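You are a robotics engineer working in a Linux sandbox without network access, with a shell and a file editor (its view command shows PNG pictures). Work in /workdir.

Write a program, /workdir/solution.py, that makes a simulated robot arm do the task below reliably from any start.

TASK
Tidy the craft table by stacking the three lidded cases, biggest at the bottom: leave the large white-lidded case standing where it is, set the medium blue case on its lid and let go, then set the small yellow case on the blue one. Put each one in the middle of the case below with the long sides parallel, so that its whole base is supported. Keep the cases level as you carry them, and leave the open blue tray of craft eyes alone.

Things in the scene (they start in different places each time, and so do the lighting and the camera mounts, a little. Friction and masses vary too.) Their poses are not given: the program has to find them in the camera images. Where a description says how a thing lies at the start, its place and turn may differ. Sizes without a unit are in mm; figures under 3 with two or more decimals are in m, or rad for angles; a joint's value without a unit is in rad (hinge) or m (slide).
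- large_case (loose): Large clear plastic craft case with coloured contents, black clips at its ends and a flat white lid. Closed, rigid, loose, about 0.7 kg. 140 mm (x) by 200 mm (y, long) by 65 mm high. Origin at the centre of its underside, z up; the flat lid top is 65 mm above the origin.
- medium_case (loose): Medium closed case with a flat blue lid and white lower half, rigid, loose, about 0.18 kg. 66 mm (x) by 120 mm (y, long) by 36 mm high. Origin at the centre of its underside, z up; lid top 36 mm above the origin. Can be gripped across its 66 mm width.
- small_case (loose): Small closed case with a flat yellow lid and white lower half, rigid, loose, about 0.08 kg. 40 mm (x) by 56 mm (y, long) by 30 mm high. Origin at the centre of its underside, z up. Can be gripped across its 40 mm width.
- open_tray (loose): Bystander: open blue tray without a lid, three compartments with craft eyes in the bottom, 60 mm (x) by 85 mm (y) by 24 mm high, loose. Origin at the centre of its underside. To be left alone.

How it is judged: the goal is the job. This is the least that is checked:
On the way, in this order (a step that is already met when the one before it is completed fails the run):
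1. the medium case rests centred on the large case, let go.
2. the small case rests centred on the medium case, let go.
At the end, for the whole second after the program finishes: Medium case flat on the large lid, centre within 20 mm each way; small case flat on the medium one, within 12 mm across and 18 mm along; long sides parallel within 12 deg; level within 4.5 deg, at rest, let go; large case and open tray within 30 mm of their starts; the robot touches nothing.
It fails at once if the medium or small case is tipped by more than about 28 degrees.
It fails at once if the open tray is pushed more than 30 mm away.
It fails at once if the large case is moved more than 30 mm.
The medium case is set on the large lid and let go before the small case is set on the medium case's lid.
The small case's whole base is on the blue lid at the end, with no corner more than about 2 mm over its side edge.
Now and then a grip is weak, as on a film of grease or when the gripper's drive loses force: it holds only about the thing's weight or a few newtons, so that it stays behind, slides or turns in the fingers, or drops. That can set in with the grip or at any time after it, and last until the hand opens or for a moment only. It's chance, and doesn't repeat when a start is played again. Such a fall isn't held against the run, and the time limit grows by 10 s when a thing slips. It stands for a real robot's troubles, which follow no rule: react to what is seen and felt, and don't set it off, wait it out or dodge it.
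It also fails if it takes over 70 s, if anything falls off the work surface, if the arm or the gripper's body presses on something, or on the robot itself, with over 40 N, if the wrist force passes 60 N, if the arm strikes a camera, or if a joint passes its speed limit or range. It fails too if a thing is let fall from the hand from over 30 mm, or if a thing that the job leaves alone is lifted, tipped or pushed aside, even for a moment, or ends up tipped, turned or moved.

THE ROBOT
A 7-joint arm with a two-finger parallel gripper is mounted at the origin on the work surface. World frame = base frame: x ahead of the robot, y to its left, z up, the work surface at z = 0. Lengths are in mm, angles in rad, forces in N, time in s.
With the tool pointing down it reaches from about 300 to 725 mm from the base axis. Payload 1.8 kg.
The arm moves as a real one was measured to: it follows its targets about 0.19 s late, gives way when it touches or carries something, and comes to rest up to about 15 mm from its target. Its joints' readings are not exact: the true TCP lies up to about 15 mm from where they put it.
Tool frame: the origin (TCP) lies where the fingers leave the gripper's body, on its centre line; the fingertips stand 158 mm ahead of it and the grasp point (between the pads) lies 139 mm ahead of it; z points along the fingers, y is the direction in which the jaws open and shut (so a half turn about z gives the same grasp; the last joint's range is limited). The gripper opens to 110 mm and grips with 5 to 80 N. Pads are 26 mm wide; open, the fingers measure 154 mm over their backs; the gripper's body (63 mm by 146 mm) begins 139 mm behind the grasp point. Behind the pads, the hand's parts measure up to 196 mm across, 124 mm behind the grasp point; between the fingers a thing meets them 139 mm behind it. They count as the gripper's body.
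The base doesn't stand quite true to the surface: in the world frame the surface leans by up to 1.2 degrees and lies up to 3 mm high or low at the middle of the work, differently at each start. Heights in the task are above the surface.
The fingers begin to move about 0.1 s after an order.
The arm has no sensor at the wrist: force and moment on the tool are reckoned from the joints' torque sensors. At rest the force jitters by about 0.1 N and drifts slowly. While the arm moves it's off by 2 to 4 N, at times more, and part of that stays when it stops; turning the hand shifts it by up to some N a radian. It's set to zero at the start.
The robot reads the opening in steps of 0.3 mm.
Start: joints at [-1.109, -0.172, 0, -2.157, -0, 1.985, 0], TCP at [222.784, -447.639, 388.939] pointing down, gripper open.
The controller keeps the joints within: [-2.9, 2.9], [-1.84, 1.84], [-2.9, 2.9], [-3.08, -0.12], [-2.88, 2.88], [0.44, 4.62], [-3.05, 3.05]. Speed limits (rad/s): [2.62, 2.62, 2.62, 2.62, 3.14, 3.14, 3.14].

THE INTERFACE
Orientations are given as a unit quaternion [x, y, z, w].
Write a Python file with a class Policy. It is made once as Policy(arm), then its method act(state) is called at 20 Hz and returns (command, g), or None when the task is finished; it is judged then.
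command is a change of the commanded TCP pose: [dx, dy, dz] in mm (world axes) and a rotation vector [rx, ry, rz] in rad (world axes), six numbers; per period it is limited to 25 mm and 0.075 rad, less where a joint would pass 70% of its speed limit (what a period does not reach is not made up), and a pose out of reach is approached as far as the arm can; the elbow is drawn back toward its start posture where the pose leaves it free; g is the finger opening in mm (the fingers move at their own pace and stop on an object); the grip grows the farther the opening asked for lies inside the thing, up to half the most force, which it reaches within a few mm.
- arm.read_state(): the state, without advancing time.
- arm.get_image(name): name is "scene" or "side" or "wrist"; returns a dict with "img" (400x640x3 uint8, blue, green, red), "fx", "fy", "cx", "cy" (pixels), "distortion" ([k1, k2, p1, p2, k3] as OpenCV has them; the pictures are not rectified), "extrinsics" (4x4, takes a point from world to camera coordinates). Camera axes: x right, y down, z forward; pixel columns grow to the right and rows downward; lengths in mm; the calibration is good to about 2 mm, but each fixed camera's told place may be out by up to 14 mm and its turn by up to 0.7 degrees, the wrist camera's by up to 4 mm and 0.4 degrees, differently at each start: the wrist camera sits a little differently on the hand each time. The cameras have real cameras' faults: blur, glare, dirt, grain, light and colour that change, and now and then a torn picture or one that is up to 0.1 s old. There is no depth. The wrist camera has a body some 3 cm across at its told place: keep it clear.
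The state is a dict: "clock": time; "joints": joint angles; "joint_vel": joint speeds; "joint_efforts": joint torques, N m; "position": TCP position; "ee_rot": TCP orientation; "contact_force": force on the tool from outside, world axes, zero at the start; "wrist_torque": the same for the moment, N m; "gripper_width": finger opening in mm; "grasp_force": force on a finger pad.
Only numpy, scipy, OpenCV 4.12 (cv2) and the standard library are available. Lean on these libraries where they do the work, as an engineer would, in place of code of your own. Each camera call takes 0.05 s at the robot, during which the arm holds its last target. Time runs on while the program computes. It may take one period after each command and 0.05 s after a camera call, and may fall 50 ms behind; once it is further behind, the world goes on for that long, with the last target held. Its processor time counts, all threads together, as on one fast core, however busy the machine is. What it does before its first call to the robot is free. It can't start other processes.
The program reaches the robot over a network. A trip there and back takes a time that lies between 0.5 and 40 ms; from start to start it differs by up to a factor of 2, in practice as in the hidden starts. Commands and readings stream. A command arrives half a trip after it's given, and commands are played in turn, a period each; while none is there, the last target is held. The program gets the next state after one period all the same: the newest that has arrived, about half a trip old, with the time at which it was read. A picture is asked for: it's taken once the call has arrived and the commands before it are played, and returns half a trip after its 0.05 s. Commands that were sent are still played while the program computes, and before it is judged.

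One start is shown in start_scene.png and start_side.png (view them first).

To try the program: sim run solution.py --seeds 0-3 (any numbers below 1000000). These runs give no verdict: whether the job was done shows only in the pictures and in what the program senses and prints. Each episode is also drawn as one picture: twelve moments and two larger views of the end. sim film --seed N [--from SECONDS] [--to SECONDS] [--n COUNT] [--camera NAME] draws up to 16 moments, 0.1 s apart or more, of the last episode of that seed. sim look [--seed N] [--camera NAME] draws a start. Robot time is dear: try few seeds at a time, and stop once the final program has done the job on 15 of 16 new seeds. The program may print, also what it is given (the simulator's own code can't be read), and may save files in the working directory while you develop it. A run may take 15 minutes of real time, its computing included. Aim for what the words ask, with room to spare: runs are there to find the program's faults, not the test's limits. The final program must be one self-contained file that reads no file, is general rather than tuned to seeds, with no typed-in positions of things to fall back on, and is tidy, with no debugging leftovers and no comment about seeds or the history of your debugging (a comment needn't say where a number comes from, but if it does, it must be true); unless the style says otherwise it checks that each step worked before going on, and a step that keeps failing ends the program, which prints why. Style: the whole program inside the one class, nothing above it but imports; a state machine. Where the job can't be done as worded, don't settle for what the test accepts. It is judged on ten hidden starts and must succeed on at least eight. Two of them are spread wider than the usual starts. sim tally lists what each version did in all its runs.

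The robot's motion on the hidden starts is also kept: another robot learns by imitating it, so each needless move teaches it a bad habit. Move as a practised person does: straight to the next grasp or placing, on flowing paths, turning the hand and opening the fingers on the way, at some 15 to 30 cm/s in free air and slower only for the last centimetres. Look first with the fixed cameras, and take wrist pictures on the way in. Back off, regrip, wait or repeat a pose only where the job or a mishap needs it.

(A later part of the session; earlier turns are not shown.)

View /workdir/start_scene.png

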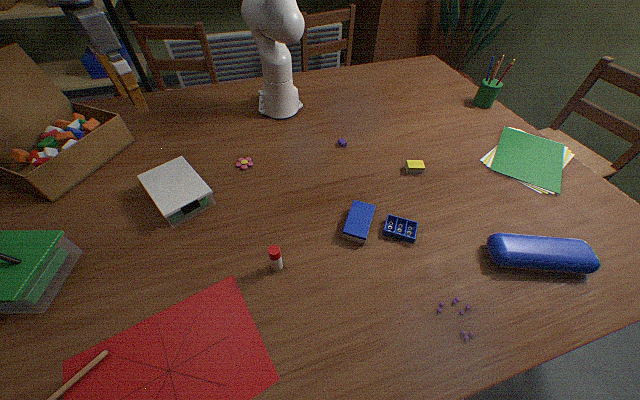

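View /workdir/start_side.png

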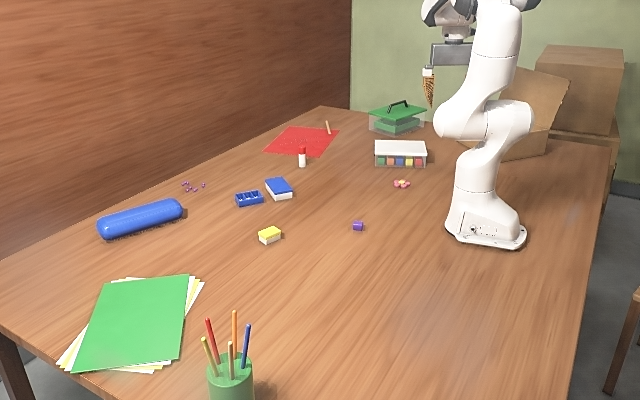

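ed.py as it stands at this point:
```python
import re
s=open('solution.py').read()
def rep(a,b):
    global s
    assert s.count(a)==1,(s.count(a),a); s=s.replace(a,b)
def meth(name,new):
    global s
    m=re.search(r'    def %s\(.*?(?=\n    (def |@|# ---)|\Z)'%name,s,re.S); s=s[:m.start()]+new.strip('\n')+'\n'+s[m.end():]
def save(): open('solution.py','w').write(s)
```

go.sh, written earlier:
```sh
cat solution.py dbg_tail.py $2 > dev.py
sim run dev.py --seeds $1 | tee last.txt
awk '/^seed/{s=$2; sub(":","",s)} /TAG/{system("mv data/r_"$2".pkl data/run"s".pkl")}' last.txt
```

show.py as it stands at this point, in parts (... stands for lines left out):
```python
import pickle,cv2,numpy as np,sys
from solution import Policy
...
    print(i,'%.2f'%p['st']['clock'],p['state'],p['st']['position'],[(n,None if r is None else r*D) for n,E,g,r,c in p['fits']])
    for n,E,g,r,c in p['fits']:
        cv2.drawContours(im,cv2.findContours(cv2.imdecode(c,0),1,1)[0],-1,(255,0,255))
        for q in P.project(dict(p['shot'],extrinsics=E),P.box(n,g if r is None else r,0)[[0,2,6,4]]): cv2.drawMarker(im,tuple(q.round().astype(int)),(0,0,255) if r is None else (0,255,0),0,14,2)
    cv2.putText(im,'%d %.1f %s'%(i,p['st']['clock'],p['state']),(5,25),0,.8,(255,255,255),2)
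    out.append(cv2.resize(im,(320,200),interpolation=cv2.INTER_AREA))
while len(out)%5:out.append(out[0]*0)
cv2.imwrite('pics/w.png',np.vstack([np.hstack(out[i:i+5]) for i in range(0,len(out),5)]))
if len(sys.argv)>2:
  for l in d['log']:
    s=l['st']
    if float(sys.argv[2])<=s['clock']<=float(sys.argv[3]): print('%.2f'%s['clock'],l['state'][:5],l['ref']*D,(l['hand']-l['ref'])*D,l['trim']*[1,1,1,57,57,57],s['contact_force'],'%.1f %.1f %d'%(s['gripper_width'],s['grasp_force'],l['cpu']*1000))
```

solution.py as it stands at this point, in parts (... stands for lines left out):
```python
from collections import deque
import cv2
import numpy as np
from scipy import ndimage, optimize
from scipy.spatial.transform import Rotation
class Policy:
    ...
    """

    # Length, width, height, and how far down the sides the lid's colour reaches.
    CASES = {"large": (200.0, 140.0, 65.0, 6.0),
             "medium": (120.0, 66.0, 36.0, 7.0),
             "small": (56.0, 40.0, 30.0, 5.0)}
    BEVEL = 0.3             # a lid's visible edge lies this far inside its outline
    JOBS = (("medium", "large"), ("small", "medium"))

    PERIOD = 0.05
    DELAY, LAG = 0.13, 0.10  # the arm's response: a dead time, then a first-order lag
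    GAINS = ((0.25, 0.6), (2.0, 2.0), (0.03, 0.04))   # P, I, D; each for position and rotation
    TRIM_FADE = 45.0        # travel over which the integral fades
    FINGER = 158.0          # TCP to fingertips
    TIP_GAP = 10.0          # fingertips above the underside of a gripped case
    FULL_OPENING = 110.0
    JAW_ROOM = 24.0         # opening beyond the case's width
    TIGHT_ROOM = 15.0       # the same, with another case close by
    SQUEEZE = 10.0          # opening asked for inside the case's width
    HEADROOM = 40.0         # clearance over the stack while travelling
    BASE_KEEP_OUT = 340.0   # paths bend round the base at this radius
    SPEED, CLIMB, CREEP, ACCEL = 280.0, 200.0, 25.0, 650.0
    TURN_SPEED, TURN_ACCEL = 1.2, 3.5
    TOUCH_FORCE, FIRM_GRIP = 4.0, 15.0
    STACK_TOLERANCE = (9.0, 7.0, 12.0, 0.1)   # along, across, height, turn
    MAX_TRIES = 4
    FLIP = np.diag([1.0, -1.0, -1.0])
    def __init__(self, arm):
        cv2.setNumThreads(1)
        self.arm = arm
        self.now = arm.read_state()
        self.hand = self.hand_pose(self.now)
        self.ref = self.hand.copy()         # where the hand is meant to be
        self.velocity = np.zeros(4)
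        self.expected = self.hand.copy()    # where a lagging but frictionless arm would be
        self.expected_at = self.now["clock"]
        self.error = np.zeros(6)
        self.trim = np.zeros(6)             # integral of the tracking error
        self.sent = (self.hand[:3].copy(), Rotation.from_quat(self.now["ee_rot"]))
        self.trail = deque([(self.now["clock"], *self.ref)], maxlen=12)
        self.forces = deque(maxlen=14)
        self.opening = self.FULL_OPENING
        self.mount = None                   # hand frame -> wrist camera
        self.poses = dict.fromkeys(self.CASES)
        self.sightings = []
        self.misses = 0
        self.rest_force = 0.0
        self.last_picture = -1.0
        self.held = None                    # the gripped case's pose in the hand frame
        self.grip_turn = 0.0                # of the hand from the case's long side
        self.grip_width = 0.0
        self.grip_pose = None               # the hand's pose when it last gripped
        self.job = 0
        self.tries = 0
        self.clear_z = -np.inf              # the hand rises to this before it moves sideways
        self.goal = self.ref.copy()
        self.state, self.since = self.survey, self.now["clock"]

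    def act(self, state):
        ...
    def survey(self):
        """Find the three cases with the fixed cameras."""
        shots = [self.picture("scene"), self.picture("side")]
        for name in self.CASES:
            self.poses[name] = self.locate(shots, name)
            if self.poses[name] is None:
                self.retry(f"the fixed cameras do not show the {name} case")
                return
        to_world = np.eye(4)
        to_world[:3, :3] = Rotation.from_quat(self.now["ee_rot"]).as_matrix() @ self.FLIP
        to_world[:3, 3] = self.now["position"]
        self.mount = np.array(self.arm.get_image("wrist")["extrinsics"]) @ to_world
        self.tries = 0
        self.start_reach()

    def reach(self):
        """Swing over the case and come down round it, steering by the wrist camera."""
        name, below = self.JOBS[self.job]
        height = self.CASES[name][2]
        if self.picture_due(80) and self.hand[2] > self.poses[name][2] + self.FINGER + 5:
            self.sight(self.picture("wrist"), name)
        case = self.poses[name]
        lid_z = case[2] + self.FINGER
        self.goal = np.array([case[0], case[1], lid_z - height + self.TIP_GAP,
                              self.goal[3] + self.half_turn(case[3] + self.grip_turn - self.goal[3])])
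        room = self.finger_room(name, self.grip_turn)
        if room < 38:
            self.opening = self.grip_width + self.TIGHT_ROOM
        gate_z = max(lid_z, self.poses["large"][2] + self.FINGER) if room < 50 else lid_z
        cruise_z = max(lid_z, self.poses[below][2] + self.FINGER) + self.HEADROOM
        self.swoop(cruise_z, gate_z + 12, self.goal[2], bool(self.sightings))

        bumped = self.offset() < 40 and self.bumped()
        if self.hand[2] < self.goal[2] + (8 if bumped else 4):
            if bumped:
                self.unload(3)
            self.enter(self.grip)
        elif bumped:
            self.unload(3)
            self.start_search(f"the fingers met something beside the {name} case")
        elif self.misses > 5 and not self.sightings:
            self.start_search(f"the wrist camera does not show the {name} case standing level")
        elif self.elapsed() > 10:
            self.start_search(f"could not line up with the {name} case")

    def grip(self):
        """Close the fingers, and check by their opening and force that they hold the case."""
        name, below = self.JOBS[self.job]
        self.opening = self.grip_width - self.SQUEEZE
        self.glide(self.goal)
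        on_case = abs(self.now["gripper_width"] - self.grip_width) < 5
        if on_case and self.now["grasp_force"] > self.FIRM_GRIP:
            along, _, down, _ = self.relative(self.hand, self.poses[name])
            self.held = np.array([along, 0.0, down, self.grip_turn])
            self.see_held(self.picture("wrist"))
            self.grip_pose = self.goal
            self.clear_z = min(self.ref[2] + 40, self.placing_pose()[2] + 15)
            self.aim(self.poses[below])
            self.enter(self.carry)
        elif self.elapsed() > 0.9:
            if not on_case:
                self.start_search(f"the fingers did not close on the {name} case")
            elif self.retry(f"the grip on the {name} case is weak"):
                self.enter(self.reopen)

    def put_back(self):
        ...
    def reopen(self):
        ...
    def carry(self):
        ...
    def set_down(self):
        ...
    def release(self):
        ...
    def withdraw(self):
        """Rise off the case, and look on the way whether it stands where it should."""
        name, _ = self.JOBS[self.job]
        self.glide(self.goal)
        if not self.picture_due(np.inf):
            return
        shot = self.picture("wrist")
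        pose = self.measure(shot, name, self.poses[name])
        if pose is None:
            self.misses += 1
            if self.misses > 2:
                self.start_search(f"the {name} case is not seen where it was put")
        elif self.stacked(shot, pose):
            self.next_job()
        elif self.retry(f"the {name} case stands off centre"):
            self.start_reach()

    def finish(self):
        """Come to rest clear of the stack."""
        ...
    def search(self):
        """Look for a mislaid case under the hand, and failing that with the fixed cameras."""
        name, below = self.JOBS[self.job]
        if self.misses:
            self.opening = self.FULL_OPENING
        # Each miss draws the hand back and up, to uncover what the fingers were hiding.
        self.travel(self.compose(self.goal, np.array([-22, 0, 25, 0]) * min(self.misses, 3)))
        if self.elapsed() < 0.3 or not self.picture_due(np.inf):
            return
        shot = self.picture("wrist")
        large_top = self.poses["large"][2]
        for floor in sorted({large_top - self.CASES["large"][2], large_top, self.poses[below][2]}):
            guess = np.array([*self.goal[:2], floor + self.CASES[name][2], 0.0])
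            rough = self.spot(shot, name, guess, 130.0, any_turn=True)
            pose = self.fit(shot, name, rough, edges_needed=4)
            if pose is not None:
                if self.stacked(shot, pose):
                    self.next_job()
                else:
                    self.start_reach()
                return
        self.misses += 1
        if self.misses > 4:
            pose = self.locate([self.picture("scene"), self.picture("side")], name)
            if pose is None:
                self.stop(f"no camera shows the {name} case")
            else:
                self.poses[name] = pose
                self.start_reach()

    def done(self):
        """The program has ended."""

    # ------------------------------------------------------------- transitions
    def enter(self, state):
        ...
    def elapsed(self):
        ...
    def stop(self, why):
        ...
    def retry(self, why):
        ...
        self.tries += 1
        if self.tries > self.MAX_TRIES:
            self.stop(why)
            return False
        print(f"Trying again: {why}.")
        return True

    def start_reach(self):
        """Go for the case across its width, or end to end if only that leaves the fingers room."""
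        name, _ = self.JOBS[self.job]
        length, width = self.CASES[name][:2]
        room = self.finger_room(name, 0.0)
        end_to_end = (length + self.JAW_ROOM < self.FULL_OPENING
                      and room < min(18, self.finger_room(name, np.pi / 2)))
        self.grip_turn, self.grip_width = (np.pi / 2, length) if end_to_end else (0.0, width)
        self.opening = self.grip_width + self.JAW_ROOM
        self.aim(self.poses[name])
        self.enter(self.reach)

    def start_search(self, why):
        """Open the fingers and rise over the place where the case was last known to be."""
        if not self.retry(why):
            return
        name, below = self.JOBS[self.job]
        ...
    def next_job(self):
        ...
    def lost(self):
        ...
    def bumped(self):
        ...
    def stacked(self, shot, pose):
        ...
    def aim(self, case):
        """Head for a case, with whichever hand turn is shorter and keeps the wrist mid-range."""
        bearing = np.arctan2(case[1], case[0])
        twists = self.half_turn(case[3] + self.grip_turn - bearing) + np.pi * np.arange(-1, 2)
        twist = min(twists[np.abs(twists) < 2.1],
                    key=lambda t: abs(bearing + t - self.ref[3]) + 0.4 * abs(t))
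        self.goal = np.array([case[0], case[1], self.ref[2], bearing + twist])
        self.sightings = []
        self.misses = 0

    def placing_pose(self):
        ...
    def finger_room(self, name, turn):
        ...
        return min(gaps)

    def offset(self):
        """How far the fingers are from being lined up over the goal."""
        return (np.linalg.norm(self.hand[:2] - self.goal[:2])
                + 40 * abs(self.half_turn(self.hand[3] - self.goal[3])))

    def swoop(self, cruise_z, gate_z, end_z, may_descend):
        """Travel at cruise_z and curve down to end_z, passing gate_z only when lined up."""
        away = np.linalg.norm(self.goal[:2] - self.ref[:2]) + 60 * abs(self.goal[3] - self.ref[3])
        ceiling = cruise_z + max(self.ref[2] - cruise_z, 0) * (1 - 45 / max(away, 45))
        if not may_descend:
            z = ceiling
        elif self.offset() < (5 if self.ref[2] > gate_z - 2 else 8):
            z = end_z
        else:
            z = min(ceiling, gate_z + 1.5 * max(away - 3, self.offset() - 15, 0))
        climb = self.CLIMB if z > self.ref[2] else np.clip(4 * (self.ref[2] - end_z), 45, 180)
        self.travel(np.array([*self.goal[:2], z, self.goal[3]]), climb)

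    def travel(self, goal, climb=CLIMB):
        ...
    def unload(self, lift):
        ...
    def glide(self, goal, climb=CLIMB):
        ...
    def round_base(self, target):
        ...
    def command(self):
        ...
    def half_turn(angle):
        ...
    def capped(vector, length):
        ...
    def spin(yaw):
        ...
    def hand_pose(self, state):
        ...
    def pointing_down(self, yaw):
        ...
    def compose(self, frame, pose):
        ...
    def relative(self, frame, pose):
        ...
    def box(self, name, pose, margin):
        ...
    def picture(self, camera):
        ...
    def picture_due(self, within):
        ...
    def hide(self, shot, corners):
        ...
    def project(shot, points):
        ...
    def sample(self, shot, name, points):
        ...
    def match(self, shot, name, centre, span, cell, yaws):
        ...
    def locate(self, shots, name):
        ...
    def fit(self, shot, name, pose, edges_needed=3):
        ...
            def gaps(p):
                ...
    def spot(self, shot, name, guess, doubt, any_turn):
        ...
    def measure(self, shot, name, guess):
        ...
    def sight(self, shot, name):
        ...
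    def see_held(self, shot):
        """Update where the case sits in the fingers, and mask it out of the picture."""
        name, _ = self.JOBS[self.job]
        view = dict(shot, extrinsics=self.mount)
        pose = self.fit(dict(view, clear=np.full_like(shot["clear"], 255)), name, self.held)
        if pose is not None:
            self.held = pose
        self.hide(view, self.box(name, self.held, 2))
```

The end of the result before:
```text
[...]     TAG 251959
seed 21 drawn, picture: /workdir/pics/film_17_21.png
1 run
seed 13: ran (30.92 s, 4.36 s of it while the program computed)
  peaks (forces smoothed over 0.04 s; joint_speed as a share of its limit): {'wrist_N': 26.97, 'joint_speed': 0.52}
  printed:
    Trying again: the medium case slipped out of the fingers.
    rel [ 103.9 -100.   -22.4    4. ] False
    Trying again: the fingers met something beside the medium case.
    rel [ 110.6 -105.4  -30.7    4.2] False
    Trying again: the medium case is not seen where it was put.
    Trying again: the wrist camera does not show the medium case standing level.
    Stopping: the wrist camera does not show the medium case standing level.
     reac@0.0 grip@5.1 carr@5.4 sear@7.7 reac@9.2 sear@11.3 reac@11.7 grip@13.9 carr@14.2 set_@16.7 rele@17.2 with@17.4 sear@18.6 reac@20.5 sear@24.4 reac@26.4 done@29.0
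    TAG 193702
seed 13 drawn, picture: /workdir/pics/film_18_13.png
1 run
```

```bash
cd /workdir; python3 show.py 21 | grep -n search | cut -c1-60; cp pics/w.png pics/w21.png; python3 show.py 13 | sed -n '5,33p'| cut -c1-190; python3 show.py 13 10.8 11.7 | grep -E '^[0-9]+\.'; python3 -c "
import cv2,numpy as np
cv2.imwrite('pics/w.png',np.vstack([cv2.imread('pics/w.png')[200:1400],cv2.imread('pics/w21.png')[600:1000]]))"
```

View /workdir/pics/w.png

```text
16:18 16.73 search [ 637.9 -260.9  320.2] [('small', None), 
17:19 17.13 search [ 641.6 -269.8  338. ] [('small', None), 
18:20 17.52 search [ 642.2 -264.8  337.1] [('small', None), 
19:21 17.92 search [ 638.6 -258.2  348.7] [('small', None), 
20:22 18.32 search [ 628.7 -235.8  366.7] [('small', None), 
7 8.03 search [ 549.6 -202.8  283.1] [('medium', None), ('medium', None)]
8 8.43 search [ 565.1 -233.1  301.9] [('medium', None), ('medium', None)]
9 8.81 search [ 565.2 -233.3  304.9] [('medium', None), ('medium', None)]
10 9.20 search [ 562.8 -228.9  328.2] [('medium', array([ 501. , -191.7,   46.8,  167.8])), ('large', array([ 572.8, -316.7,   69.2,  163.8]))]
11 9.57 reach [ 547.4 -206.1  356.3] [('medium', array([ 499.1, -190.1,   43.4,  167.9]))]
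12 9.97 reach [ 509.6 -177.3  374.2] [('medium', array([ 497. , -188.3,   40.1,  167.9]))]
13 10.36 reach [ 487.7 -176.8  348.7] [('medium', array([ 496.4, -187.9,   40.3,  167.9]))]
14 10.75 reach [ 495.5 -188.2  291.4] [('medium', array([ 496.4, -186.6,   40.5,  167.9]))]
15 11.13 reach [ 497.  -187.4  239.5] [('medium', array([ 496. , -185.1,   39.9,  168. ]))]
16 11.67 search [ 497.6 -184.3  229.4] [('medium', array([ 496.1, -184.7,   38.6,  168.1])), ('large', None)]
17 12.05 reach [ 498.2 -187.2  269.3] [('medium', array([ 496.1, -185.9,   38.3,  168. ]))]
18 12.43 reach [ 496.4 -183.4  292.5] [('medium', array([ 496.2, -186.5,   39. ,  167.9]))]
19 12.82 reach [ 494.6 -185.5  282.4] [('medium', array([ 495.9, -186. ,   39.2,  167.9]))]
20 13.21 reach [ 495.3 -185.5  219.1] [('medium', array([ 495.8, -184.6,   40.2,  167.9]))]
21 14.20 grip [ 496.8 -184.9  172.2] [('medium', array([  -0.7,   -2.2, -132.6,   -0.7]))]
22 15.43 carry [ 531.  -258.9  284.9] [('medium', array([  -0.3,   -2.8, -130.6,   -1.2])), ('large', None), ('large', None)]
23 15.82 carry [ 567.8 -306.   266.7] [('medium', None), ('large', array([ 580.9, -326.4,   68.2,  164.7]))]
24 16.21 carry [ 576.5 -315.   272.4] [('medium', array([  -0.3,   -3.9, -131.4,   -0.6])), ('large', array([ 580.1, -326.3,   67.2,  164.7]))]
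25 17.80 withdraw [ 584.6 -323.9  238. ] [('medium', None)]
26 18.18 withdraw [ 583.7 -323.1  281.1] [('medium', None)]
27 18.57 withdraw [ 580.4 -321.8  303.7] [('medium', None)]
28 18.96 search [ 579.9 -321.7  303.4] [('medium', None), ('medium', None)]
29 19.35 search [ 580.1 -321.2  303.4] [('medium', None), ('medium', None)]
30 19.73 search [ 579.4 -322.5  303.5] [('medium', None), ('medium', None)]
31 20.12 search [ 565.1 -319.3  326.2] [('medium', None), ('medium', None)]
32 20.52 search [ 540.3 -311.2  351.1] [('medium', None), ('medium', None)]
35 22.43 reach [ 688.2 -145.6  282.7] [('medium', None), ('medium', None)]
36 22.82 reach [ 730.6 -116.9  262.6] [('medium', None), ('medium', None)]
37 23.22 reach [ 742.9 -112.3  268.1] [('medium', None), ('medium', None)]
10.88 reach [ 496.6 -187.3  236.6  -12.1] [ 0.5 -3.  35.1 -0.2] [ 0.9  0.1 -0.9  0.1 -0.2  0.3] [ 3.2 -0.6  1.1] 81.1 0.0 0
10.93 reach [ 496.5 -187.1  227.6  -12.1] [ 0.1 -3.2 36.7 -0.2] [ 0.7  0.3 -0.8  0.1 -0.2  0.2] [ 3.4 -0.6  0.5] 81.1 0.0 0
10.98 reach [ 496.5 -187.   218.6  -12.1] [-0.6 -3.2 39.3 -0.2] [ 0.7  0.5 -0.5  0.1 -0.3  0.2] [ 3.3 -0.2  1.6] 81.1 0.0 1
11.03 reach [ 496.5 -187.   209.6  -12.1] [-1.1 -2.9 42.4 -0.2] [ 0.7  0.6 -0.2  0.2 -0.3  0.2] [ 2.4 -0.6  2.2] 81.1 0.0 1
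11.08 reach [ 496.5 -186.9  202.2  -12.1] [-1.1 -2.2 43.8 -0.2] [ 0.7  0.6 -0.1  0.2 -0.3  0.2] [ 2.  -0.6  1.7] 81.1 0.0 1
11.13 reach [ 496.3 -186.5  196.2  -12.1] [-0.8 -1.9 43.3 -0.2] [ 0.7  0.6 -0.1  0.2 -0.3  0.2] [ 1.6 -0.5  1.8] 81.1 0.0 20
11.27 reach [ 496.3 -186.2  224.5  -12.1] [ 0.7 -1.  -3.  -0.2] [ 0.6  0.8  0.7  0.3 -0.3  0.2] [-7.2  3.1 34.4] 81.1 19.7 0
11.32 searc [ 496.3 -186.2  226.1  -12.1] [ 1.3 -1.3 -4.  -0.2] [ 0.4  0.9  0.9  0.3 -0.3  0.2] [-7.4  4.  23.6] 81.1 11.9 0
11.37 searc [ 496.3 -186.2  229.4  -12.1] [ 2.  -1.5 -5.5 -0.2] [ 0.2  1.   0.9  0.3 -0.3  0.3] [-2.3  1.4 12.9] 81.1 5.3 0
11.42 searc [ 496.3 -186.2  234.3  -12.1] [  2.1  -1.3 -10.2  -0.2] [-0.   1.   0.9  0.3 -0.3  0.3] [-1.4  3.4 11. ] 82.7 6.0 0
11.47 searc [ 496.3 -186.2  240.8  -12.1] [  2.9   0.  -16.   -0.2] [-0.3  0.9  0.7  0.3 -0.2  0.2] [-1.2  1.8  8. ] 87.3 4.0 0
11.52 searc [ 496.3 -186.2  248.9  -12.1] [  2.9   1.3 -22.9  -0.1] [-0.6  0.6  0.5  0.3 -0.1  0.2] [-0.5 -0.1  2.7] 88.9 1.4 0
11.57 searc [ 496.3 -186.2  258.6  -12.1] [  2.7   1.9 -31.7  -0.1] [-0.7  0.3  0.4  0.3 -0.1  0.2] [ 0.5 -1.1 -0.3] 89.8 0.2 0
11.62 searc [ 496.3 -186.2  268.4  -12.1] [  2.3   1.8 -40.5  -0.1] [-0.8  0.   0.6  0.2 -0.1  0.2] [ 1.2 -0.9 -1.1] 89.8 0.0 0
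11.67 searc [ 496.3 -186.2  276.9  -12.1] [  1.6   1.4 -47.6  -0.2] [-0.8 -0.1  1.   0.2 -0.   0.1] [ 1.1 -1.2 -1.9] 90.0 0.0 90
```

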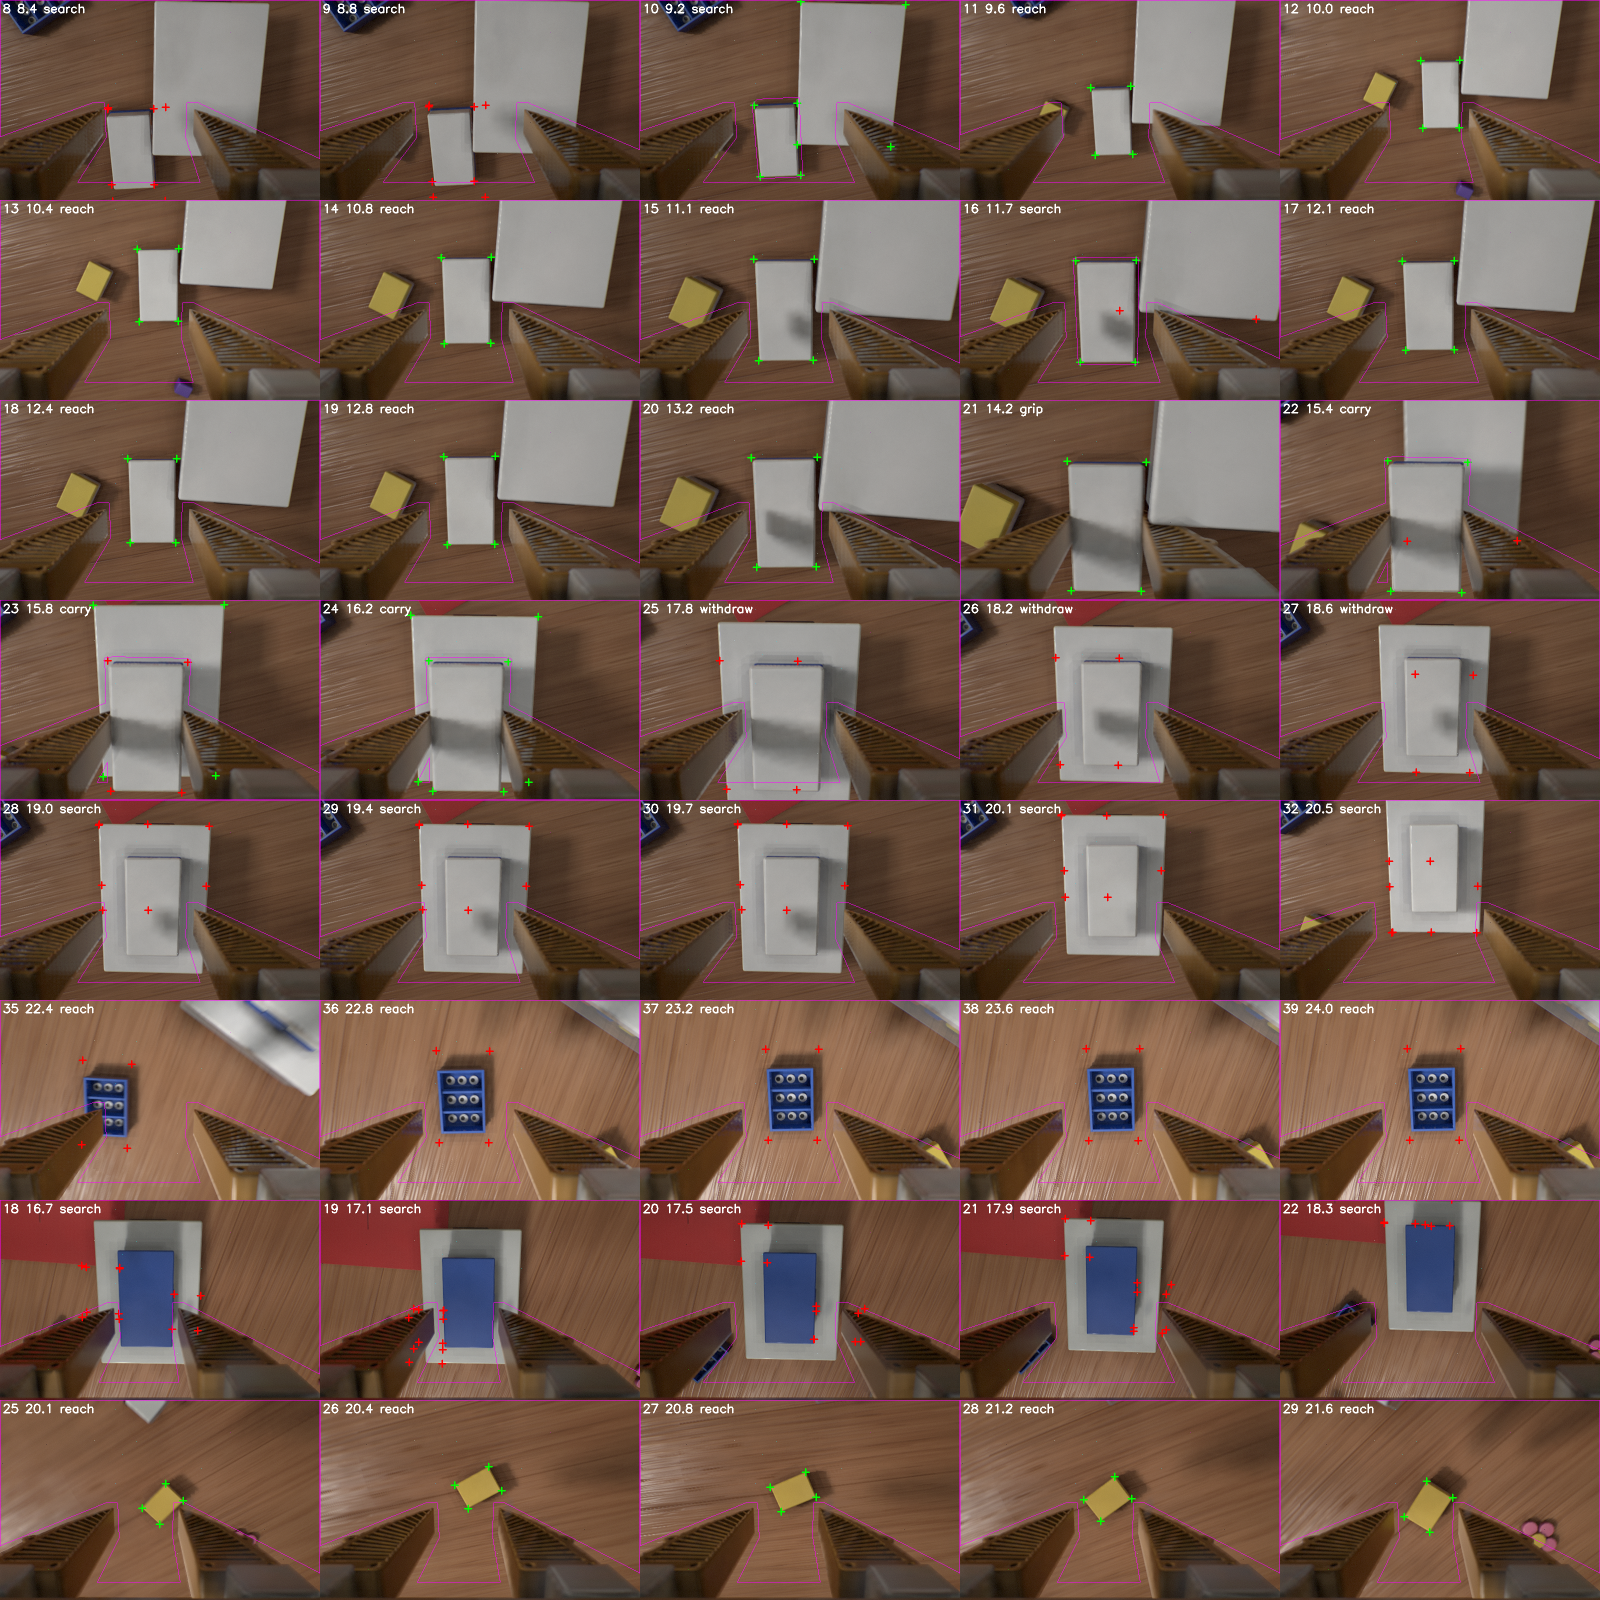

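```bash
cd /workdir; cat > e6.py <<'E'
from ed import *
rep("        self.grip_turn = 0.0                # of the hand from the case's long side\n","        self.grasp = np.zeros(4)            # where the fingers take the case, in the case's frame\n")
rep('''        case = self.poses[name]
        lid_z = case[2] + self.FINGER
        self.goal = np.array([case[0], case[1], lid_z - height + self.TIP_GAP,
                              self.goal[3] + self.half_turn(case[3] + self.grip_turn - self.goal[3])])
        room = self.finger_room(name, self.grip_turn)
''','''        x, y, top, yaw = self.compose(self.poses[name], self.grasp)
        lid_z = top + self.FINGER
        self.goal = np.array([x, y, lid_z - height + self.TIP_GAP,
                              self.goal[3] + self.half_turn(yaw - self.goal[3])])
        room = self.finger_room(name, self.grasp)
''')
rep("self.goal[2], bool(self.sightings))\n\n        bumped","self.goal[2], bool(self.sightings), wary=room < 22)\n\n        bumped")
rep("end_z, may_descend):","end_z, may_descend, wary=False):")
rep("        climb = self.CLIMB if z > self.ref[2] else np.clip(4 * (self.ref[2] - end_z), 45, 180)\n        self.travel(np.array([*self.goal[:2], z, self.goal[3]]), climb)",
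"        sink = np.clip(4 * (self.ref[2] - end_z), 45, 70 if wary and self.ref[2] < gate_z + 30 else 180)\n        self.travel(np.array([*self.goal[:2], z, self.goal[3]]), self.CLIMB if z > self.ref[2] else sink)")
rep("down, self.grip_turn]","down, self.grasp[3]]")
rep("case[3] + self.grip_turn - bearing","case[3] + self.grasp[3] - bearing")
meth('start_reach','''
    def start_reach(self):
        """Go for the case with the first of its grasps that leaves the fingers room."""
        name, _ = self.JOBS[self.job]
        length, width = self.CASES[name][:2]
        grasps = [np.array([shift, 0.0, 0.0, turn]) for shift, turn in self.GRASPS[name]]
        self.grasp = max(grasps, key=lambda grasp: min(self.finger_room(name, grasp), 18))
        self.grip_width = length if self.grasp[3] else width
        self.opening = self.grip_width + self.JAW_ROOM
        self.aim(self.poses[name])
        self.enter(self.reach)
''')
rep('''("small", "medium"))
''','''("small", "medium"))
    # Shift along the case and turn of the hand, best first.
    GRASPS = {"medium": ((0, 0), (25, 0), (-25, 0)), "small": ((0, 0), (0, np.pi / 2))}
''')
meth('finger_room','''
    def finger_room(self, name, grasp):
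        """The gap between the other cases and the places where the fingers would take a case."""
        length, width, height, _ = self.CASES[name]
        tips = self.compose(self.poses[name], grasp + [0, 0, self.TIP_GAP - height, 0])
        half = (length if grasp[3] else width) / 2
        pads = [self.compose(tips, np.array([x, y, 0, 0])) for x in (-13, 13) for y in (-half, half)]
        gaps = [np.inf]
        for other, pose in self.poses.items():
            if other != name and pose[2] > tips[2]:
                outline = cv2.convexHull(self.box(other, pose, 0)[:, :2].astype(np.float32))
                gaps += [-cv2.pointPolygonTest(outline, tuple(pad[:2]), True) for pad in pads]
        return min(gaps)
''')
rep('''            if pose is not None:
                if self.stacked(shot, pose):
                    self.next_job()
                else:
                    self.start_reach()
                return
''','''            if pose is None:
                continue
            colour, _ = self.sample(shot, name, self.box(name, pose, -12)[None, ::2])
            if colour.max() < 8:
                self.stop(f"the {name} case has fallen upside down")
            elif self.stacked(shot, pose):
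                self.next_job()
            else:
                self.start_reach()
            return
''')
save()
E
python3 e6.py; grep -n grip_turn solution.py
sed -i '/def finger_room/,$d' inj.py; cat >> inj.py <<'E'
    def finger_room(s, name, g):
        return 5 if CROSS and not g.any() else super().finger_room(name, g)
E
(cat inj.py; echo "PLAN={};WEAK=[1];CROSS=1") > i1.py; bash go.sh 13 i1.py; bash go.sh 100-103; sed -n '/def search/,$p' solution.py
```

```text
seed 13: ran (23.79 s, 0.91 s of it while the program computed)
  peaks (forces smoothed over 0.04 s; joint_speed as a share of its limit): {'wrist_N': 5.86, 'joint_speed': 0.41}
  printed:
    Trying again: the medium case slipped out of the fingers.
    rel [ 306.5 -471.3  -27.3   47.6] False
    rel [-3.1 -1.6 37.5 -0.7] True
    Trying again: the grip on the small case has gone weak.
    rel [ 1.4 -1.  30.3 -1. ] True
    The cases are stacked.
     reac@0.0 grip@5.2 carr@5.5 sear@6.2 reac@6.6 grip@8.5 carr@8.8 set_@12.6 rele@13.0 with@13.2 reac@13.6 grip@16.6 carr@16.9 put_@17.2 reop@17.6 grip@17.9 carr@18.2 set_@20.7 rele@21.2 with@21.4 fini@21.8 done@22.3
    q [-1.1 -0.6 -0.2 -2.8 -0.1  2.  -1.8] [ 0.4  0.5  0.6 -1.6  0.2  2.5  0.3] tilt 1.5 nofit [('search', 'large')]
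    TAG 193702
seed 13 drawn, picture: /workdir/pics/film_19_13.png
1 run
seed 100: ran (23.61 s, 0.73 s of it while the program computed)
  peaks (forces smoothed over 0.04 s; joint_speed as a share of its limit): {'wrist_N': 5.01, 'joint_speed': 0.54}
  printed:
    rel [ 0.7 -2.7 36.3  0.2] True
    rel [-2.3  3.3 29.3  0.1] True
    The cases are stacked.
     reac@0.0 grip@4.7 carr@5.0 set_@9.0 rele@9.6 with@9.8 reac@10.2 grip@15.4 carr@15.7 set_@20.5 rele@21.1 with@21.3 fini@21.7 done@22.1
    q [-1.1 -0.5 -0.3 -2.7 -0.2  2.  -1.6] [ 0.5  0.6  0.7 -1.6  0.3  2.6  2.3] tilt 1.4 nofit [('carry', 'large'), ('carry', 'large')]
    TAG 215947
seed 101: ran (22.32 s, 0.7 s of it while the program computed)
  peaks (forces smoothed over 0.04 s; joint_speed as a share of its limit): {'wrist_N': 6.01, 'joint_speed': 0.45}
  printed:
    rel [-1.9 -0.8 35.8  0.1] True
    rel [ 2.4  2.9 28.6 -1.9] True
    The cases are stacked.
     reac@0.0 grip@6.0 carr@6.3 set_@11.4 rele@12.0 with@12.2 reac@12.6 grip@15.9 carr@16.2 set_@19.1 rele@19.8 with@20.0 fini@20.3 done@20.9
    q [-1.1 -0.5 -0.4 -2.6 -0.2  2.  -0.9] [ 0.5  0.7  0.4 -1.6  0.1  2.5  1.4] tilt 1.5 nofit [('carry', 'large'), ('carry', 'large')]
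    TAG 152666
seed 102: ran (18.2 s, 0.72 s of it while the program computed)
  peaks (forces smoothed over 0.04 s; joint_speed as a share of its limit): {'wrist_N': 5.52, 'joint_speed': 0.39}
  printed:
    rel [-1.2  0.6 37.8  0.8] True
    rel [-0.2 -0.2 27.3  1.1] True
    The cases are stacked.
     reac@0.0 grip@3.7 carr@4.0 set_@7.5 rele@8.2 with@8.5 reac@8.8 grip@12.0 carr@12.3 set_@14.9 rele@15.6 with@15.9 fini@16.2 done@16.7
    q [-1.1 -0.3 -0.1 -2.5 -0.1  2.  -0.4] [ 0.3  0.3  0.5 -2.1  0.1  2.5  1.3] tilt 1.4 nofit [('carry', 'large'), ('carry', 'medium'), ('carry', 'medium')]
    TAG 227178
seed 103: ran (21.02 s, 0.71 s of it while the program computed)
  peaks (forces smoothed over 0.04 s; joint_speed as a share of its limit): {'wrist_N': 4.92, 'joint_speed': 0.57}
  printed:
    rel [-2.1  0.3 35.8 -0. ] True
    rel [ 4.3  0.6 29.6 -0.4] True
    The cases are stacked.
     reac@0.0 grip@4.4 carr@4.7 set_@8.3 rele@8.7 with@9.0 reac@9.3 grip@13.7 carr@14.0 set_@17.8 rele@18.5 with@18.7 fini@19.1 done@19.6
    q [-1.1 -0.2 -0.3 -2.4 -0.1  2.  -0.3] [ 0.2  0.3  0.5 -1.9  0.1  2.5  1.8] tilt 1.4 nofit [('carry', 'large'), ('carry', 'large')]
    TAG 193467
seed 100 drawn, picture: /workdir/pics/film_23_100.png
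seed 101 drawn, picture: /workdir/pics/film_23_101.png
seed 102 drawn, picture: /workdir/pics/film_23_102.png
seed 103 drawn, picture: /workdir/pics/film_23_103.png
4 run
    def search(self):
        """Look for a mislaid case under the hand, and failing that with the fixed cameras."""
        name, below = self.JOBS[self.job]
        if self.misses:
            self.opening = self.FULL_OPENING
        # Each miss draws the hand back and up, to uncover what the fingers were hiding.
        self.travel(self.compose(self.goal, np.array([-22, 0, 25, 0]) * min(self.misses, 3)))
        if self.elapsed() < 0.3 or not self.picture_due(np.inf):
            return
        shot = self.picture("wrist")
        large_top = self.poses["large"][2]
        for floor in sorted({large_top - self.CASES["large"][2], large_top, self.poses[below][2]}):
            guess = np.array([*self.goal[:2], floor + self.CASES[name][2], 0.0])
            rough = self.spot(shot, name, guess, 130.0, any_turn=True)
            pose = self.fit(shot, name, rough, edges_needed=4)
            if pose is None:
                continue
            colour, _ = self.sample(shot, name, self.box(name, pose, -12)[None, ::2])
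            if colour.max() < 8:
                self.stop(f"the {name} case has fallen upside down")
            elif self.stacked(shot, pose):
                self.next_job()
            else:
                self.start_reach()
            return
        self.misses += 1
        if self.misses > 4:
            pose = self.locate([self.picture("scene"), self.picture("side")], name)
            if pose is None:
                self.stop(f"no camera shows the {name} case")
            else:
                self.poses[name] = pose
                self.start_reach()

    def done(self):
        """The program has ended."""

    # ------------------------------------------------------------- transitions

    def enter(self, state):
        self.state, self.since = state, self.now["clock"]

    def elapsed(self):
        return self.now["clock"] - self.since

    def stop(self, why):
        print(f"Stopping: {why}.")
        self.enter(self.done)

    def retry(self, why):
        """Count a failed step; False, with the program stopped, once it has failed too often."""
        self.tries += 1
        if self.tries > self.MAX_TRIES:
            self.stop(why)
            return False
        print(f"Trying again: {why}.")
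        return True

    def start_reach(self):
        """Go for the case with the first of its grasps that leaves the fingers room."""
        name, _ = self.JOBS[self.job]
        length, width = self.CASES[name][:2]
        grasps = [np.array([shift, 0.0, 0.0, turn]) for shift, turn in self.GRASPS[name]]
        self.grasp = max(grasps, key=lambda grasp: min(self.finger_room(name, grasp), 18))
        self.grip_width = length if self.grasp[3] else width
        self.opening = self.grip_width + self.JAW_ROOM
        self.aim(self.poses[name])
        self.enter(self.reach)

    def start_search(self, why):
        """Open the fingers and rise over the place where the case was last known to be."""
        if not self.retry(why):
            return
        name, below = self.JOBS[self.job]
        cruise_z = self.poses[below][2] + self.FINGER + self.CASES[name][2] + self.HEADROOM
        self.opening = self.grip_width + self.JAW_ROOM
        self.held = None
        self.misses = 0
        self.goal = np.array([*self.hand[:2], cruise_z, self.ref[3]])
        self.clear_z = cruise_z - self.HEADROOM + 10
        self.enter(self.search)

    def next_job(self):
        self.job += 1
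        self.tries = 0
        if self.job < len(self.JOBS):
            self.start_reach()
        else:
            self.enter(self.finish)

    def lost(self):
        """Whether the fingers have closed on nothing; if so, the search is started."""
        name, _ = self.JOBS[self.job]
        if self.now["gripper_width"] > self.grip_width - 0.6 * self.SQUEEZE:
            return False
        self.start_search(f"the {name} case slipped out of the fingers")
        return True

    def bumped(self):
        """Whether the upward force on the tool has risen by more than motion explains."""
        return self.forces[-1] - np.median(self.forces) > 2 * self.TOUCH_FORCE

    def stacked(self, shot, pose):
        """Note the pose at which a picture shows the case; is it squarely on the one below?"""
        name, below = self.JOBS[self.job]
        self.poses[name] = pose
        self.hide(shot, self.box(name, pose, 2))
        under = self.measure(shot, below, self.poses[below])
        if under is not None:
            self.poses[below] = under
        error = self.relative(self.poses[below], pose) - [0, 0, self.CASES[name][2], 0]
        return bool(np.all(np.abs(error) < self.STACK_TOLERANCE))

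    # ------------------------------------------------------------------ motion

    def aim(self, case):
        """Head for a case, with whichever hand turn is shorter and keeps the wrist mid-range."""
        bearing = np.arctan2(case[1], case[0])
        twists = self.half_turn(case[3] + self.grasp[3] - bearing) + np.pi * np.arange(-1, 2)
        twist = min(twists[np.abs(twists) < 2.1],
                    key=lambda t: abs(bearing + t - self.ref[3]) + 0.4 * abs(t))
        self.goal = np.array([case[0], case[1], self.ref[2], bearing + twist])
        self.sightings = []
        self.misses = 0

    def placing_pose(self):
        """The hand pose at which the held case stands centred on the one below."""
        name, below = self.JOBS[self.job]
        lid = self.poses[below]
        yaw = self.goal[3] + self.half_turn(lid[3] - self.held[3] - self.goal[3])
        lever = self.compose(np.array([0, 0, 0, yaw]), self.held)[:3]
        return np.append(lid[:3] + [0, 0, self.CASES[name][2]] - lever, yaw)

    def finger_room(self, name, grasp):
        """The gap between the other cases and the places where the fingers would take a case."""
        length, width, height, _ = self.CASES[name]
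        tips = self.compose(self.poses[name], grasp + [0, 0, self.TIP_GAP - height, 0])
        half = (length if grasp[3] else width) / 2
        pads = [self.compose(tips, np.array([x, y, 0, 0])) for x in (-13, 13) for y in (-half, half)]
        gaps = [np.inf]
        for other, pose in self.poses.items():
            if other != name and pose[2] > tips[2]:
                outline = cv2.convexHull(self.box(other, pose, 0)[:, :2].astype(np.float32))
                gaps += [-cv2.pointPolygonTest(outline, tuple(pad[:2]), True) for pad in pads]
        return min(gaps)

    def offset(self):
        """How far the fingers are from being lined up over the goal."""
        return (np.linalg.norm(self.hand[:2] - self.goal[:2])
                + 40 * abs(self.half_turn(self.hand[3] - self.goal[3])))

    def swoop(self, cruise_z, gate_z, end_z, may_descend, wary=False):
        """Travel at cruise_z and curve down to end_z, passing gate_z only when lined up."""
        away = np.linalg.norm(self.goal[:2] - self.ref[:2]) + 60 * abs(self.goal[3] - self.ref[3])
        ceiling = cruise_z + max(self.ref[2] - cruise_z, 0) * (1 - 45 / max(away, 45))
        if not may_descend:
            z = ceiling
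        elif self.offset() < (5 if self.ref[2] > gate_z - 2 else 8):
            z = end_z
        else:
            z = min(ceiling, gate_z + 1.5 * max(away - 3, self.offset() - 15, 0))
        sink = np.clip(4 * (self.ref[2] - end_z), 45, 70 if wary and self.ref[2] < gate_z + 30 else 180)
        self.travel(np.array([*self.goal[:2], z, self.goal[3]]), self.CLIMB if z > self.ref[2] else sink)

    def travel(self, goal, climb=CLIMB):
        """Glide toward a pose, but straight up for as long as the hand is below clear_z."""
        if self.ref[2] < self.clear_z:
            self.glide(np.array([*self.ref[:2], max(goal[2], self.clear_z + 5), self.ref[3]]))
        else:
            self.clear_z = -np.inf
            self.glide(goal, climb)

    def unload(self, lift):
        """Halt, and stop pressing: hold the hand at the height it has now, plus a lift."""
        self.goal[2] = self.ref[2] = self.expected[2] = self.hand[2] + lift
        self.velocity[:] = 0
        self.trail.clear()
        self.trail.append((self.now["clock"], *self.ref))

    def glide(self, goal, climb=CLIMB):
        """Move the reference one period toward a pose, within speed and acceleration limits."""
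        error = goal - self.ref
        error[:2] = self.round_base(goal[:2])
        for axes, speed, accel in ((slice(0, 2), self.SPEED, self.ACCEL),
                                   (slice(2, 3), climb, self.ACCEL),
                                   (slice(3, 4), self.TURN_SPEED, self.TURN_ACCEL)):
            distance = np.linalg.norm(error[axes]) + 1e-9
            pace = min(speed, np.sqrt(1.3 * accel * distance), 8 * distance)
            change = error[axes] / distance * pace - self.velocity[axes]
            self.velocity[axes] += self.capped(change, accel * self.PERIOD)
        self.ref = self.ref + self.velocity * self.PERIOD

    def round_base(self, target):
        """The way to a point, turned aside if the straight line passes too near the base."""
        here = complex(*self.ref[:2])
        way = complex(*target) - here
        radius = min(self.BASE_KEEP_OUT, abs(here), np.linalg.norm(target))
        tangent = np.arcsin(radius / abs(here))
        heading = np.angle(way / -here)
        if abs(heading) < tangent and abs(way) > abs(here) * np.cos(heading):
            way *= np.exp(1j * (np.copysign(tangent, heading) - heading))
        return way.real, way.imag

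    def command(self):
        """The step to send: the reference, plus PID feedback against friction and sag."""
        clock = self.now["clock"]
        times, *columns = np.array(self.trail).T
        for moment in np.linspace(self.expected_at, clock, 6)[1:]:
            target = np.array([np.interp(moment - self.DELAY, times, column) for column in columns])
            self.expected += (target - self.expected) * -np.expm1((self.expected_at - clock) / 5 / self.LAG)
        interval, self.expected_at = max(clock - self.expected_at, self.PERIOD), clock
        sent_at = max(self.arm.read_state()["clock"], times[-1])
        self.trail.extend([(sent_at, *self.trail[-1][1:]), (sent_at + self.PERIOD, *self.ref)])

        turn = self.pointing_down(self.expected[3]) * Rotation.from_quat(self.now["ee_rot"]).inv()
        limit = np.array([15, 15, 15, 0.04, 0.04, 0.04])
        error = np.clip(np.append(self.expected[:3] - self.hand[:3], turn.as_rotvec()), -limit, limit)
        gain_p, gain_i, gain_d = np.repeat(self.GAINS, 3, axis=1)
        # What the integral learns at speed does not hold at the goal, so it fades with distance.
        self.trim *= np.exp(-np.linalg.norm(self.velocity[:3]) * self.PERIOD / self.TRIM_FADE)
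        if self.state not in (self.grip, self.reopen, self.release):
            self.trim = np.clip(self.trim + gain_i * error * min(interval, 0.15), -limit, limit)
        correction = self.trim + gain_p * error + gain_d * (error - self.error) / interval
        self.error = error

        position = self.ref[:3] + correction[:3]
        rotation = Rotation.from_rotvec(correction[3:]) * self.pointing_down(self.ref[3])
        shift, swing = position - self.sent[0], (rotation * self.sent[1].inv()).as_rotvec()
        shift, swing = self.capped(shift, 22.0), self.capped(swing, 0.072)
        self.sent = (self.sent[0] + shift, Rotation.from_rotvec(swing) * self.sent[1])
        return np.append(shift, swing)

    # ---------------------------------------------------------------- geometry

    @staticmethod
    def half_turn(angle):
        """An angle reduced to within a quarter turn of zero, as a half turn changes nothing."""
        return (angle + np.pi / 2) % np.pi - np.pi / 2

    @staticmethod
    def capped(vector, length):
        return vector * length / max(np.linalg.norm(vector), length)

    @staticmethod
    def spin(yaw):
        c, s = np.cos(yaw), np.sin(yaw)
        return np.array([[c, -s, 0], [s, c, 0], [0, 0, 1]])

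    def hand_pose(self, state):
        """The pose of an exactly upright hand whose fingertips are where the real ones are."""
        axes = Rotation.from_quat(state["ee_rot"]).as_matrix()
        position = state["position"] + self.FINGER * (axes[:, 2] + [0, 0, 1])
        return np.append(position, np.arctan2(axes[1, 0], axes[0, 0]))

    def pointing_down(self, yaw):
        return Rotation.from_matrix(self.spin(yaw) @ self.FLIP)

    def compose(self, frame, pose):
        return np.append(frame[:3] + self.spin(frame[3]) @ pose[:3], frame[3] + pose[3])

    def relative(self, frame, pose):
        return np.append(self.spin(-frame[3]) @ (pose[:3] - frame[:3]),
                         self.half_turn(pose[3] - frame[3]))

    def box(self, name, pose, margin):
        """The eight corners of a case, widened by a margin."""
        length, width, height, _ = self.CASES[name]
        corners = [(x * (length / 2 + margin), y * (width / 2 + margin), z)
                   for x in (-1, 1) for y in (-1, 1) for z in (0, -height)]
        return corners @ self.spin(pose[3]).T + pose[:3]

    # ------------------------------------------------------------------ vision

    def picture(self, camera):
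        """A camera's picture, with a mask "clear" of the pixels that the hand does not cover."""
        shot = dict(self.arm.get_image(camera))
        shot["img"] = cv2.GaussianBlur(shot["img"], (3, 3), 0.7)
        shot["clear"] = np.full(shot["img"].shape[:2], 255, np.uint8)
        if camera == "wrist":
            self.last_picture = self.now["clock"]
            shot["clear"][-35:] = 0
            inner = self.now["gripper_width"] / 2 - 4
            for side in (-1, 1):
                finger = [(x, side * (inner + y), -z) for x in (-18, 18)
                          for z, back in ((self.FINGER + 2, 11), (20, 52)) for y in (0, back)]
                self.hide(dict(shot, extrinsics=self.mount), np.array(finger))
        return shot

    def picture_due(self, within):
        """Wrist pictures are taken at intervals, once the hand is clear and near its goal."""
        return (self.offset() < within and self.ref[2] >= self.clear_z
                and self.now["clock"] - self.last_picture > 0.37)

    def hide(self, shot, corners):
        outline = cv2.convexHull(self.project(shot, corners).round().astype(np.int32))
        cv2.fillConvexPoly(shot["clear"], outline, 0)

    @staticmethod
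    def project(shot, points):
        """Pixels of an array of points (cv2.projectPoints is too slow for whole grids)."""
        extrinsics = np.asarray(shot["extrinsics"])
        seen = points @ extrinsics[:3, :3].T + extrinsics[:3, 3]
        x, y = (np.clip(seen[..., i] / np.maximum(seen[..., 2], 1), -1.3, 1.3) for i in (0, 1))
        k1, k2, p1, p2, k3 = shot["distortion"]
        r2 = np.minimum(x * x + y * y, 1.0)
        radial = 1 + r2 * (k1 + r2 * (k2 + r2 * k3))
        u = x * radial + 2 * p1 * x * y + p2 * (r2 + 2 * x * x)
        v = y * radial + 2 * p2 * x * y + p1 * (r2 + 2 * y * y)
        return np.stack([shot["fx"] * u + shot["cx"], shot["fy"] * v + shot["cy"]], -1)

    def sample(self, shot, name, points):
        """How much a grid of points looks like a case's lid, and which of them are in view."""
        pixels = self.project(shot, points).astype(np.float32)
        colours = cv2.remap(shot["img"], pixels, None, cv2.INTER_LINEAR, borderMode=cv2.BORDER_REPLICATE)
        blue, green, red = cv2.split(colours.astype(np.float32))
        if name == "large":
            likeness = np.minimum(np.minimum(blue, green), red)
        elif name == "medium":
            likeness = blue - red
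        else:
            likeness = 1.7 * green - blue - 0.7 * red
        return likeness, cv2.remap(shot["clear"], pixels, None, cv2.INTER_NEAREST) > 0

    def match(self, shot, name, centre, span, cell, yaws):
        """Slide a lid-shaped template over a top view of the level plane through centre.

        Returns the best score at each cell, and the pose that goes with it.
        """
        length, width = self.CASES[name][:2]
        xs, ys = (np.arange(-half, half + 1, cell) for half in span)
        grid = np.stack(np.broadcast_arrays(xs[:, None], ys, 0.0), -1) + centre
        likeness, clear = self.sample(shot, name, grid)
        if name == "small":     # or bare table beside something blue would pass for yellow
            likeness = np.maximum(likeness, np.median(likeness) - 15)
        clear = clear.astype(np.float32)
        layers = [clear, clear * likeness, clear * likeness ** 2]
        rim = 2.5 * cell
        count = int((np.hypot(length, width) / 2 + rim) / cell) + 1
        dx, dy = np.mgrid[-count:count + 1, -count:count + 1] * cell
        scores = []
        for yaw in yaws:
            c, s = np.cos(yaw), np.sin(yaw)
            beyond = np.maximum(np.abs(c * dx + s * dy) - length / 2, np.abs(c * dy - s * dx) - width / 2)
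            lid = np.clip(0.5 - beyond / cell, 0, 1)
            ring = np.clip(0.5 - (beyond - rim) / cell, 0, 1) - lid
            share, total, squares = (cv2.filter2D(layer, -1, lid / lid.sum()) for layer in layers)
            ring_share, ring_total = (cv2.filter2D(layer, -1, ring / ring.sum()) for layer in layers[:2])
            in_view = (share > 0.15) & (ring_share > 0.3)
            share, ring_share = np.maximum(share, 0.01), np.maximum(ring_share, 0.01)
            mean = total / share
            spread = np.sqrt(np.maximum(squares / share - mean ** 2, 0))
            scores.append(in_view * (mean - ring_total / ring_share - 0.7 * spread))
        return np.max(scores, 0), np.dstack([grid, np.asarray(yaws)[np.argmax(scores, 0)]])

    def locate(self, shots, name):
        """A case's rough pose on the table from the scene and side pictures, or None."""
        _, width, height, _ = self.CASES[name]
        for other in list(self.CASES)[:list(self.CASES).index(name)]:
            self.hide(shots[0], self.box(other, self.poses[other], 3))
        cell = 3.5 + width / 18
        yaws = np.arange(12) * np.pi / 12
        (scene, poses), (side, side_poses) = (
            self.match(shot, name, [420, 0, height], (400, 760), cell, yaws) for shot in shots)
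        radius = np.hypot(poses[..., 0], poses[..., 1])
        in_reach = (radius > 270) & (radius < 760)
        scene, side = (np.maximum(score, 0) * in_reach for score in (scene, side))
        slack = 2 * int(35 / cell) + 1
        near_scene, near_side = (ndimage.maximum_filter(score, slack) for score in (scene, side))
        by_scene = scene + np.sqrt(scene * near_side)
        by_side = 0.5 * (side + np.sqrt(side * near_scene))
        score, poses = (by_scene, poses) if by_scene.max() > by_side.max() else (by_side, side_poses)
        if score.max() < 8:
            return None
        return poses.reshape(-1, 4)[score.argmax()]

    def fit(self, shot, name, pose, edges_needed=3):
        """Refine a case's pose on the edges of its lid; None if they do not bear it out.

        The edges seen must include an end and a long side; with only two, the height is a guess.
        """
        length, width, _, skirt = self.CASES[name]
        along = np.linspace(-0.85, 0.85, 20)
        sides = np.repeat(np.arange(4), len(along))
        normals = np.array([[1.0, 0, 0], [-1, 0, 0], [0, 1, 0], [0, -1, 0]])[sides]
        outline = (normals + normals[:, [1, 0, 2]] * np.tile(along, 4)[:, None]) * [length / 2, width / 2, 0]
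        extent = (outline * normals).sum(1) - self.BEVEL
        eye = np.linalg.inv(shot["extrinsics"])[:3, 3]
        guess = pose
        for window in (9.0, 4.0):
            spin = self.spin(pose[3])
            points, outward = outline @ spin.T + pose[:3], normals @ spin.T
            # Where a side faces the camera, the lid's colour ends at the foot of its skirt.
            points[:, 2] -= skirt * (((eye - points) * outward).sum(1) > 0)
            drop = points[:, 2] - pose[2]
            steps = np.arange(-window, window + 0.1, 0.25)
            likeness, clear = self.sample(shot, name, points[:, None] + steps[:, None] * outward[:, None])
            fall = -ndimage.gaussian_filter1d(likeness, 3, axis=1, order=1, mode="nearest")
            rows, best = np.arange(len(points)), (fall * clear).argmax(1)
            visible = clear[:, len(steps) // 2]
            if visible.sum() < 16:
                return None
            strength = fall[rows, best] * ndimage.minimum_filter1d(clear, 7, axis=1)[rows, best]
            found = strength > max(0.5, 0.25 * np.percentile(strength[visible], 75))
            rays = points + steps[best, None] * outward - eye

            def gaps(p):
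                edges = eye + rays * ((p[2] + drop - eye[2]) / rays[:, 2])[:, None]
                return (((edges - p[:3]) @ self.spin(p[3])) * normals).sum(1) - extent

            pose = optimize.least_squares(
                lambda p: np.append(gaps(p)[found], (p - guess) * [0.02, 0.02, 0.03, 1.0]), pose,
                loss="soft_l1", f_scale=0.5, x_scale=[1, 1, 4, 0.02], ftol=1e-3, max_nfev=15).x
        agree = found & (np.abs(gaps(pose)) < 1.5)
        seen = np.bincount(sides[agree], minlength=4) >= 3
        enough = (seen[:2].any() and seen[2:].any() and seen.sum() >= edges_needed
                  and agree.sum() >= 0.6 * visible.sum())
        return pose if enough and abs(pose[2] - guess[2]) < 28 else None

    def spot(self, shot, name, guess, doubt, any_turn):
        """The rough pose, within doubt of a guess, at which a picture looks most like a case."""
        length, width = self.CASES[name][:2]
        yaws = guess[3] + (np.arange(12) * np.pi / 12 if any_turn else np.array([-0.13, 0, 0.13]))
        span = doubt + np.hypot(length, width) / 2 + 10
        score, poses = self.match(shot, name, guess[:3], (span, span), 2 + width / 60, yaws)
        score[np.linalg.norm(poses[..., :2] - guess[:2], axis=-1) > doubt] = -np.inf
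        return poses.reshape(-1, 4)[score.argmax()] if score.max() > 0 else guess

    def measure(self, shot, name, guess):
        """A case's exact pose near a guess, from a wrist picture; or None."""
        return self.fit(shot, name, self.spot(shot, name, guess, 25.0, any_turn=False))

    def sight(self, shot, name):
        """Update a case's pose from a wrist picture; those from right above it count most."""
        first = not self.sightings
        rough = self.spot(shot, name, self.poses[name], 60.0 if first else 35.0,
                          any_turn=first and (self.held is None or self.misses > 1))
        pose = self.fit(shot, name, rough)
        if pose is None:
            self.misses += 1
            # One corner is enough to steer by until the rest of the lid comes into view.
            corner = self.fit(shot, name, rough, edges_needed=2) if first else None
            if corner is not None:
                self.poses[name] = np.array([*corner[:2], rough[2], corner[3]])
            return
        pose[3] = self.poses[name][3] + self.half_turn(pose[3] - self.poses[name][3])
        self.sightings.append((pose, 1 / (3 + self.offset()) ** 2))
        poses, weights = zip(*self.sightings[-3:])
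        change = np.average(poses, axis=0, weights=weights) - self.poses[name]
        self.poses[name] = self.poses[name] + change
        if self.grip_pose is None and not self.tries:
            # The fixed cameras misplace all three cases by much the same amount.
            for other in self.CASES.keys() - {name}:
                self.poses[other] = self.poses[other] + change * [0.8, 0.8, 0.5, 0]

    def see_held(self, shot):
        """Update where the case sits in the fingers, and mask it out of the picture."""
        name, _ = self.JOBS[self.job]
        view = dict(shot, extrinsics=self.mount)
        pose = self.fit(dict(view, clear=np.full_like(shot["clear"], 255)), name, self.held)
        if pose is not None:
            self.held = pose
        self.hide(view, self.box(name, self.held, 2))
```

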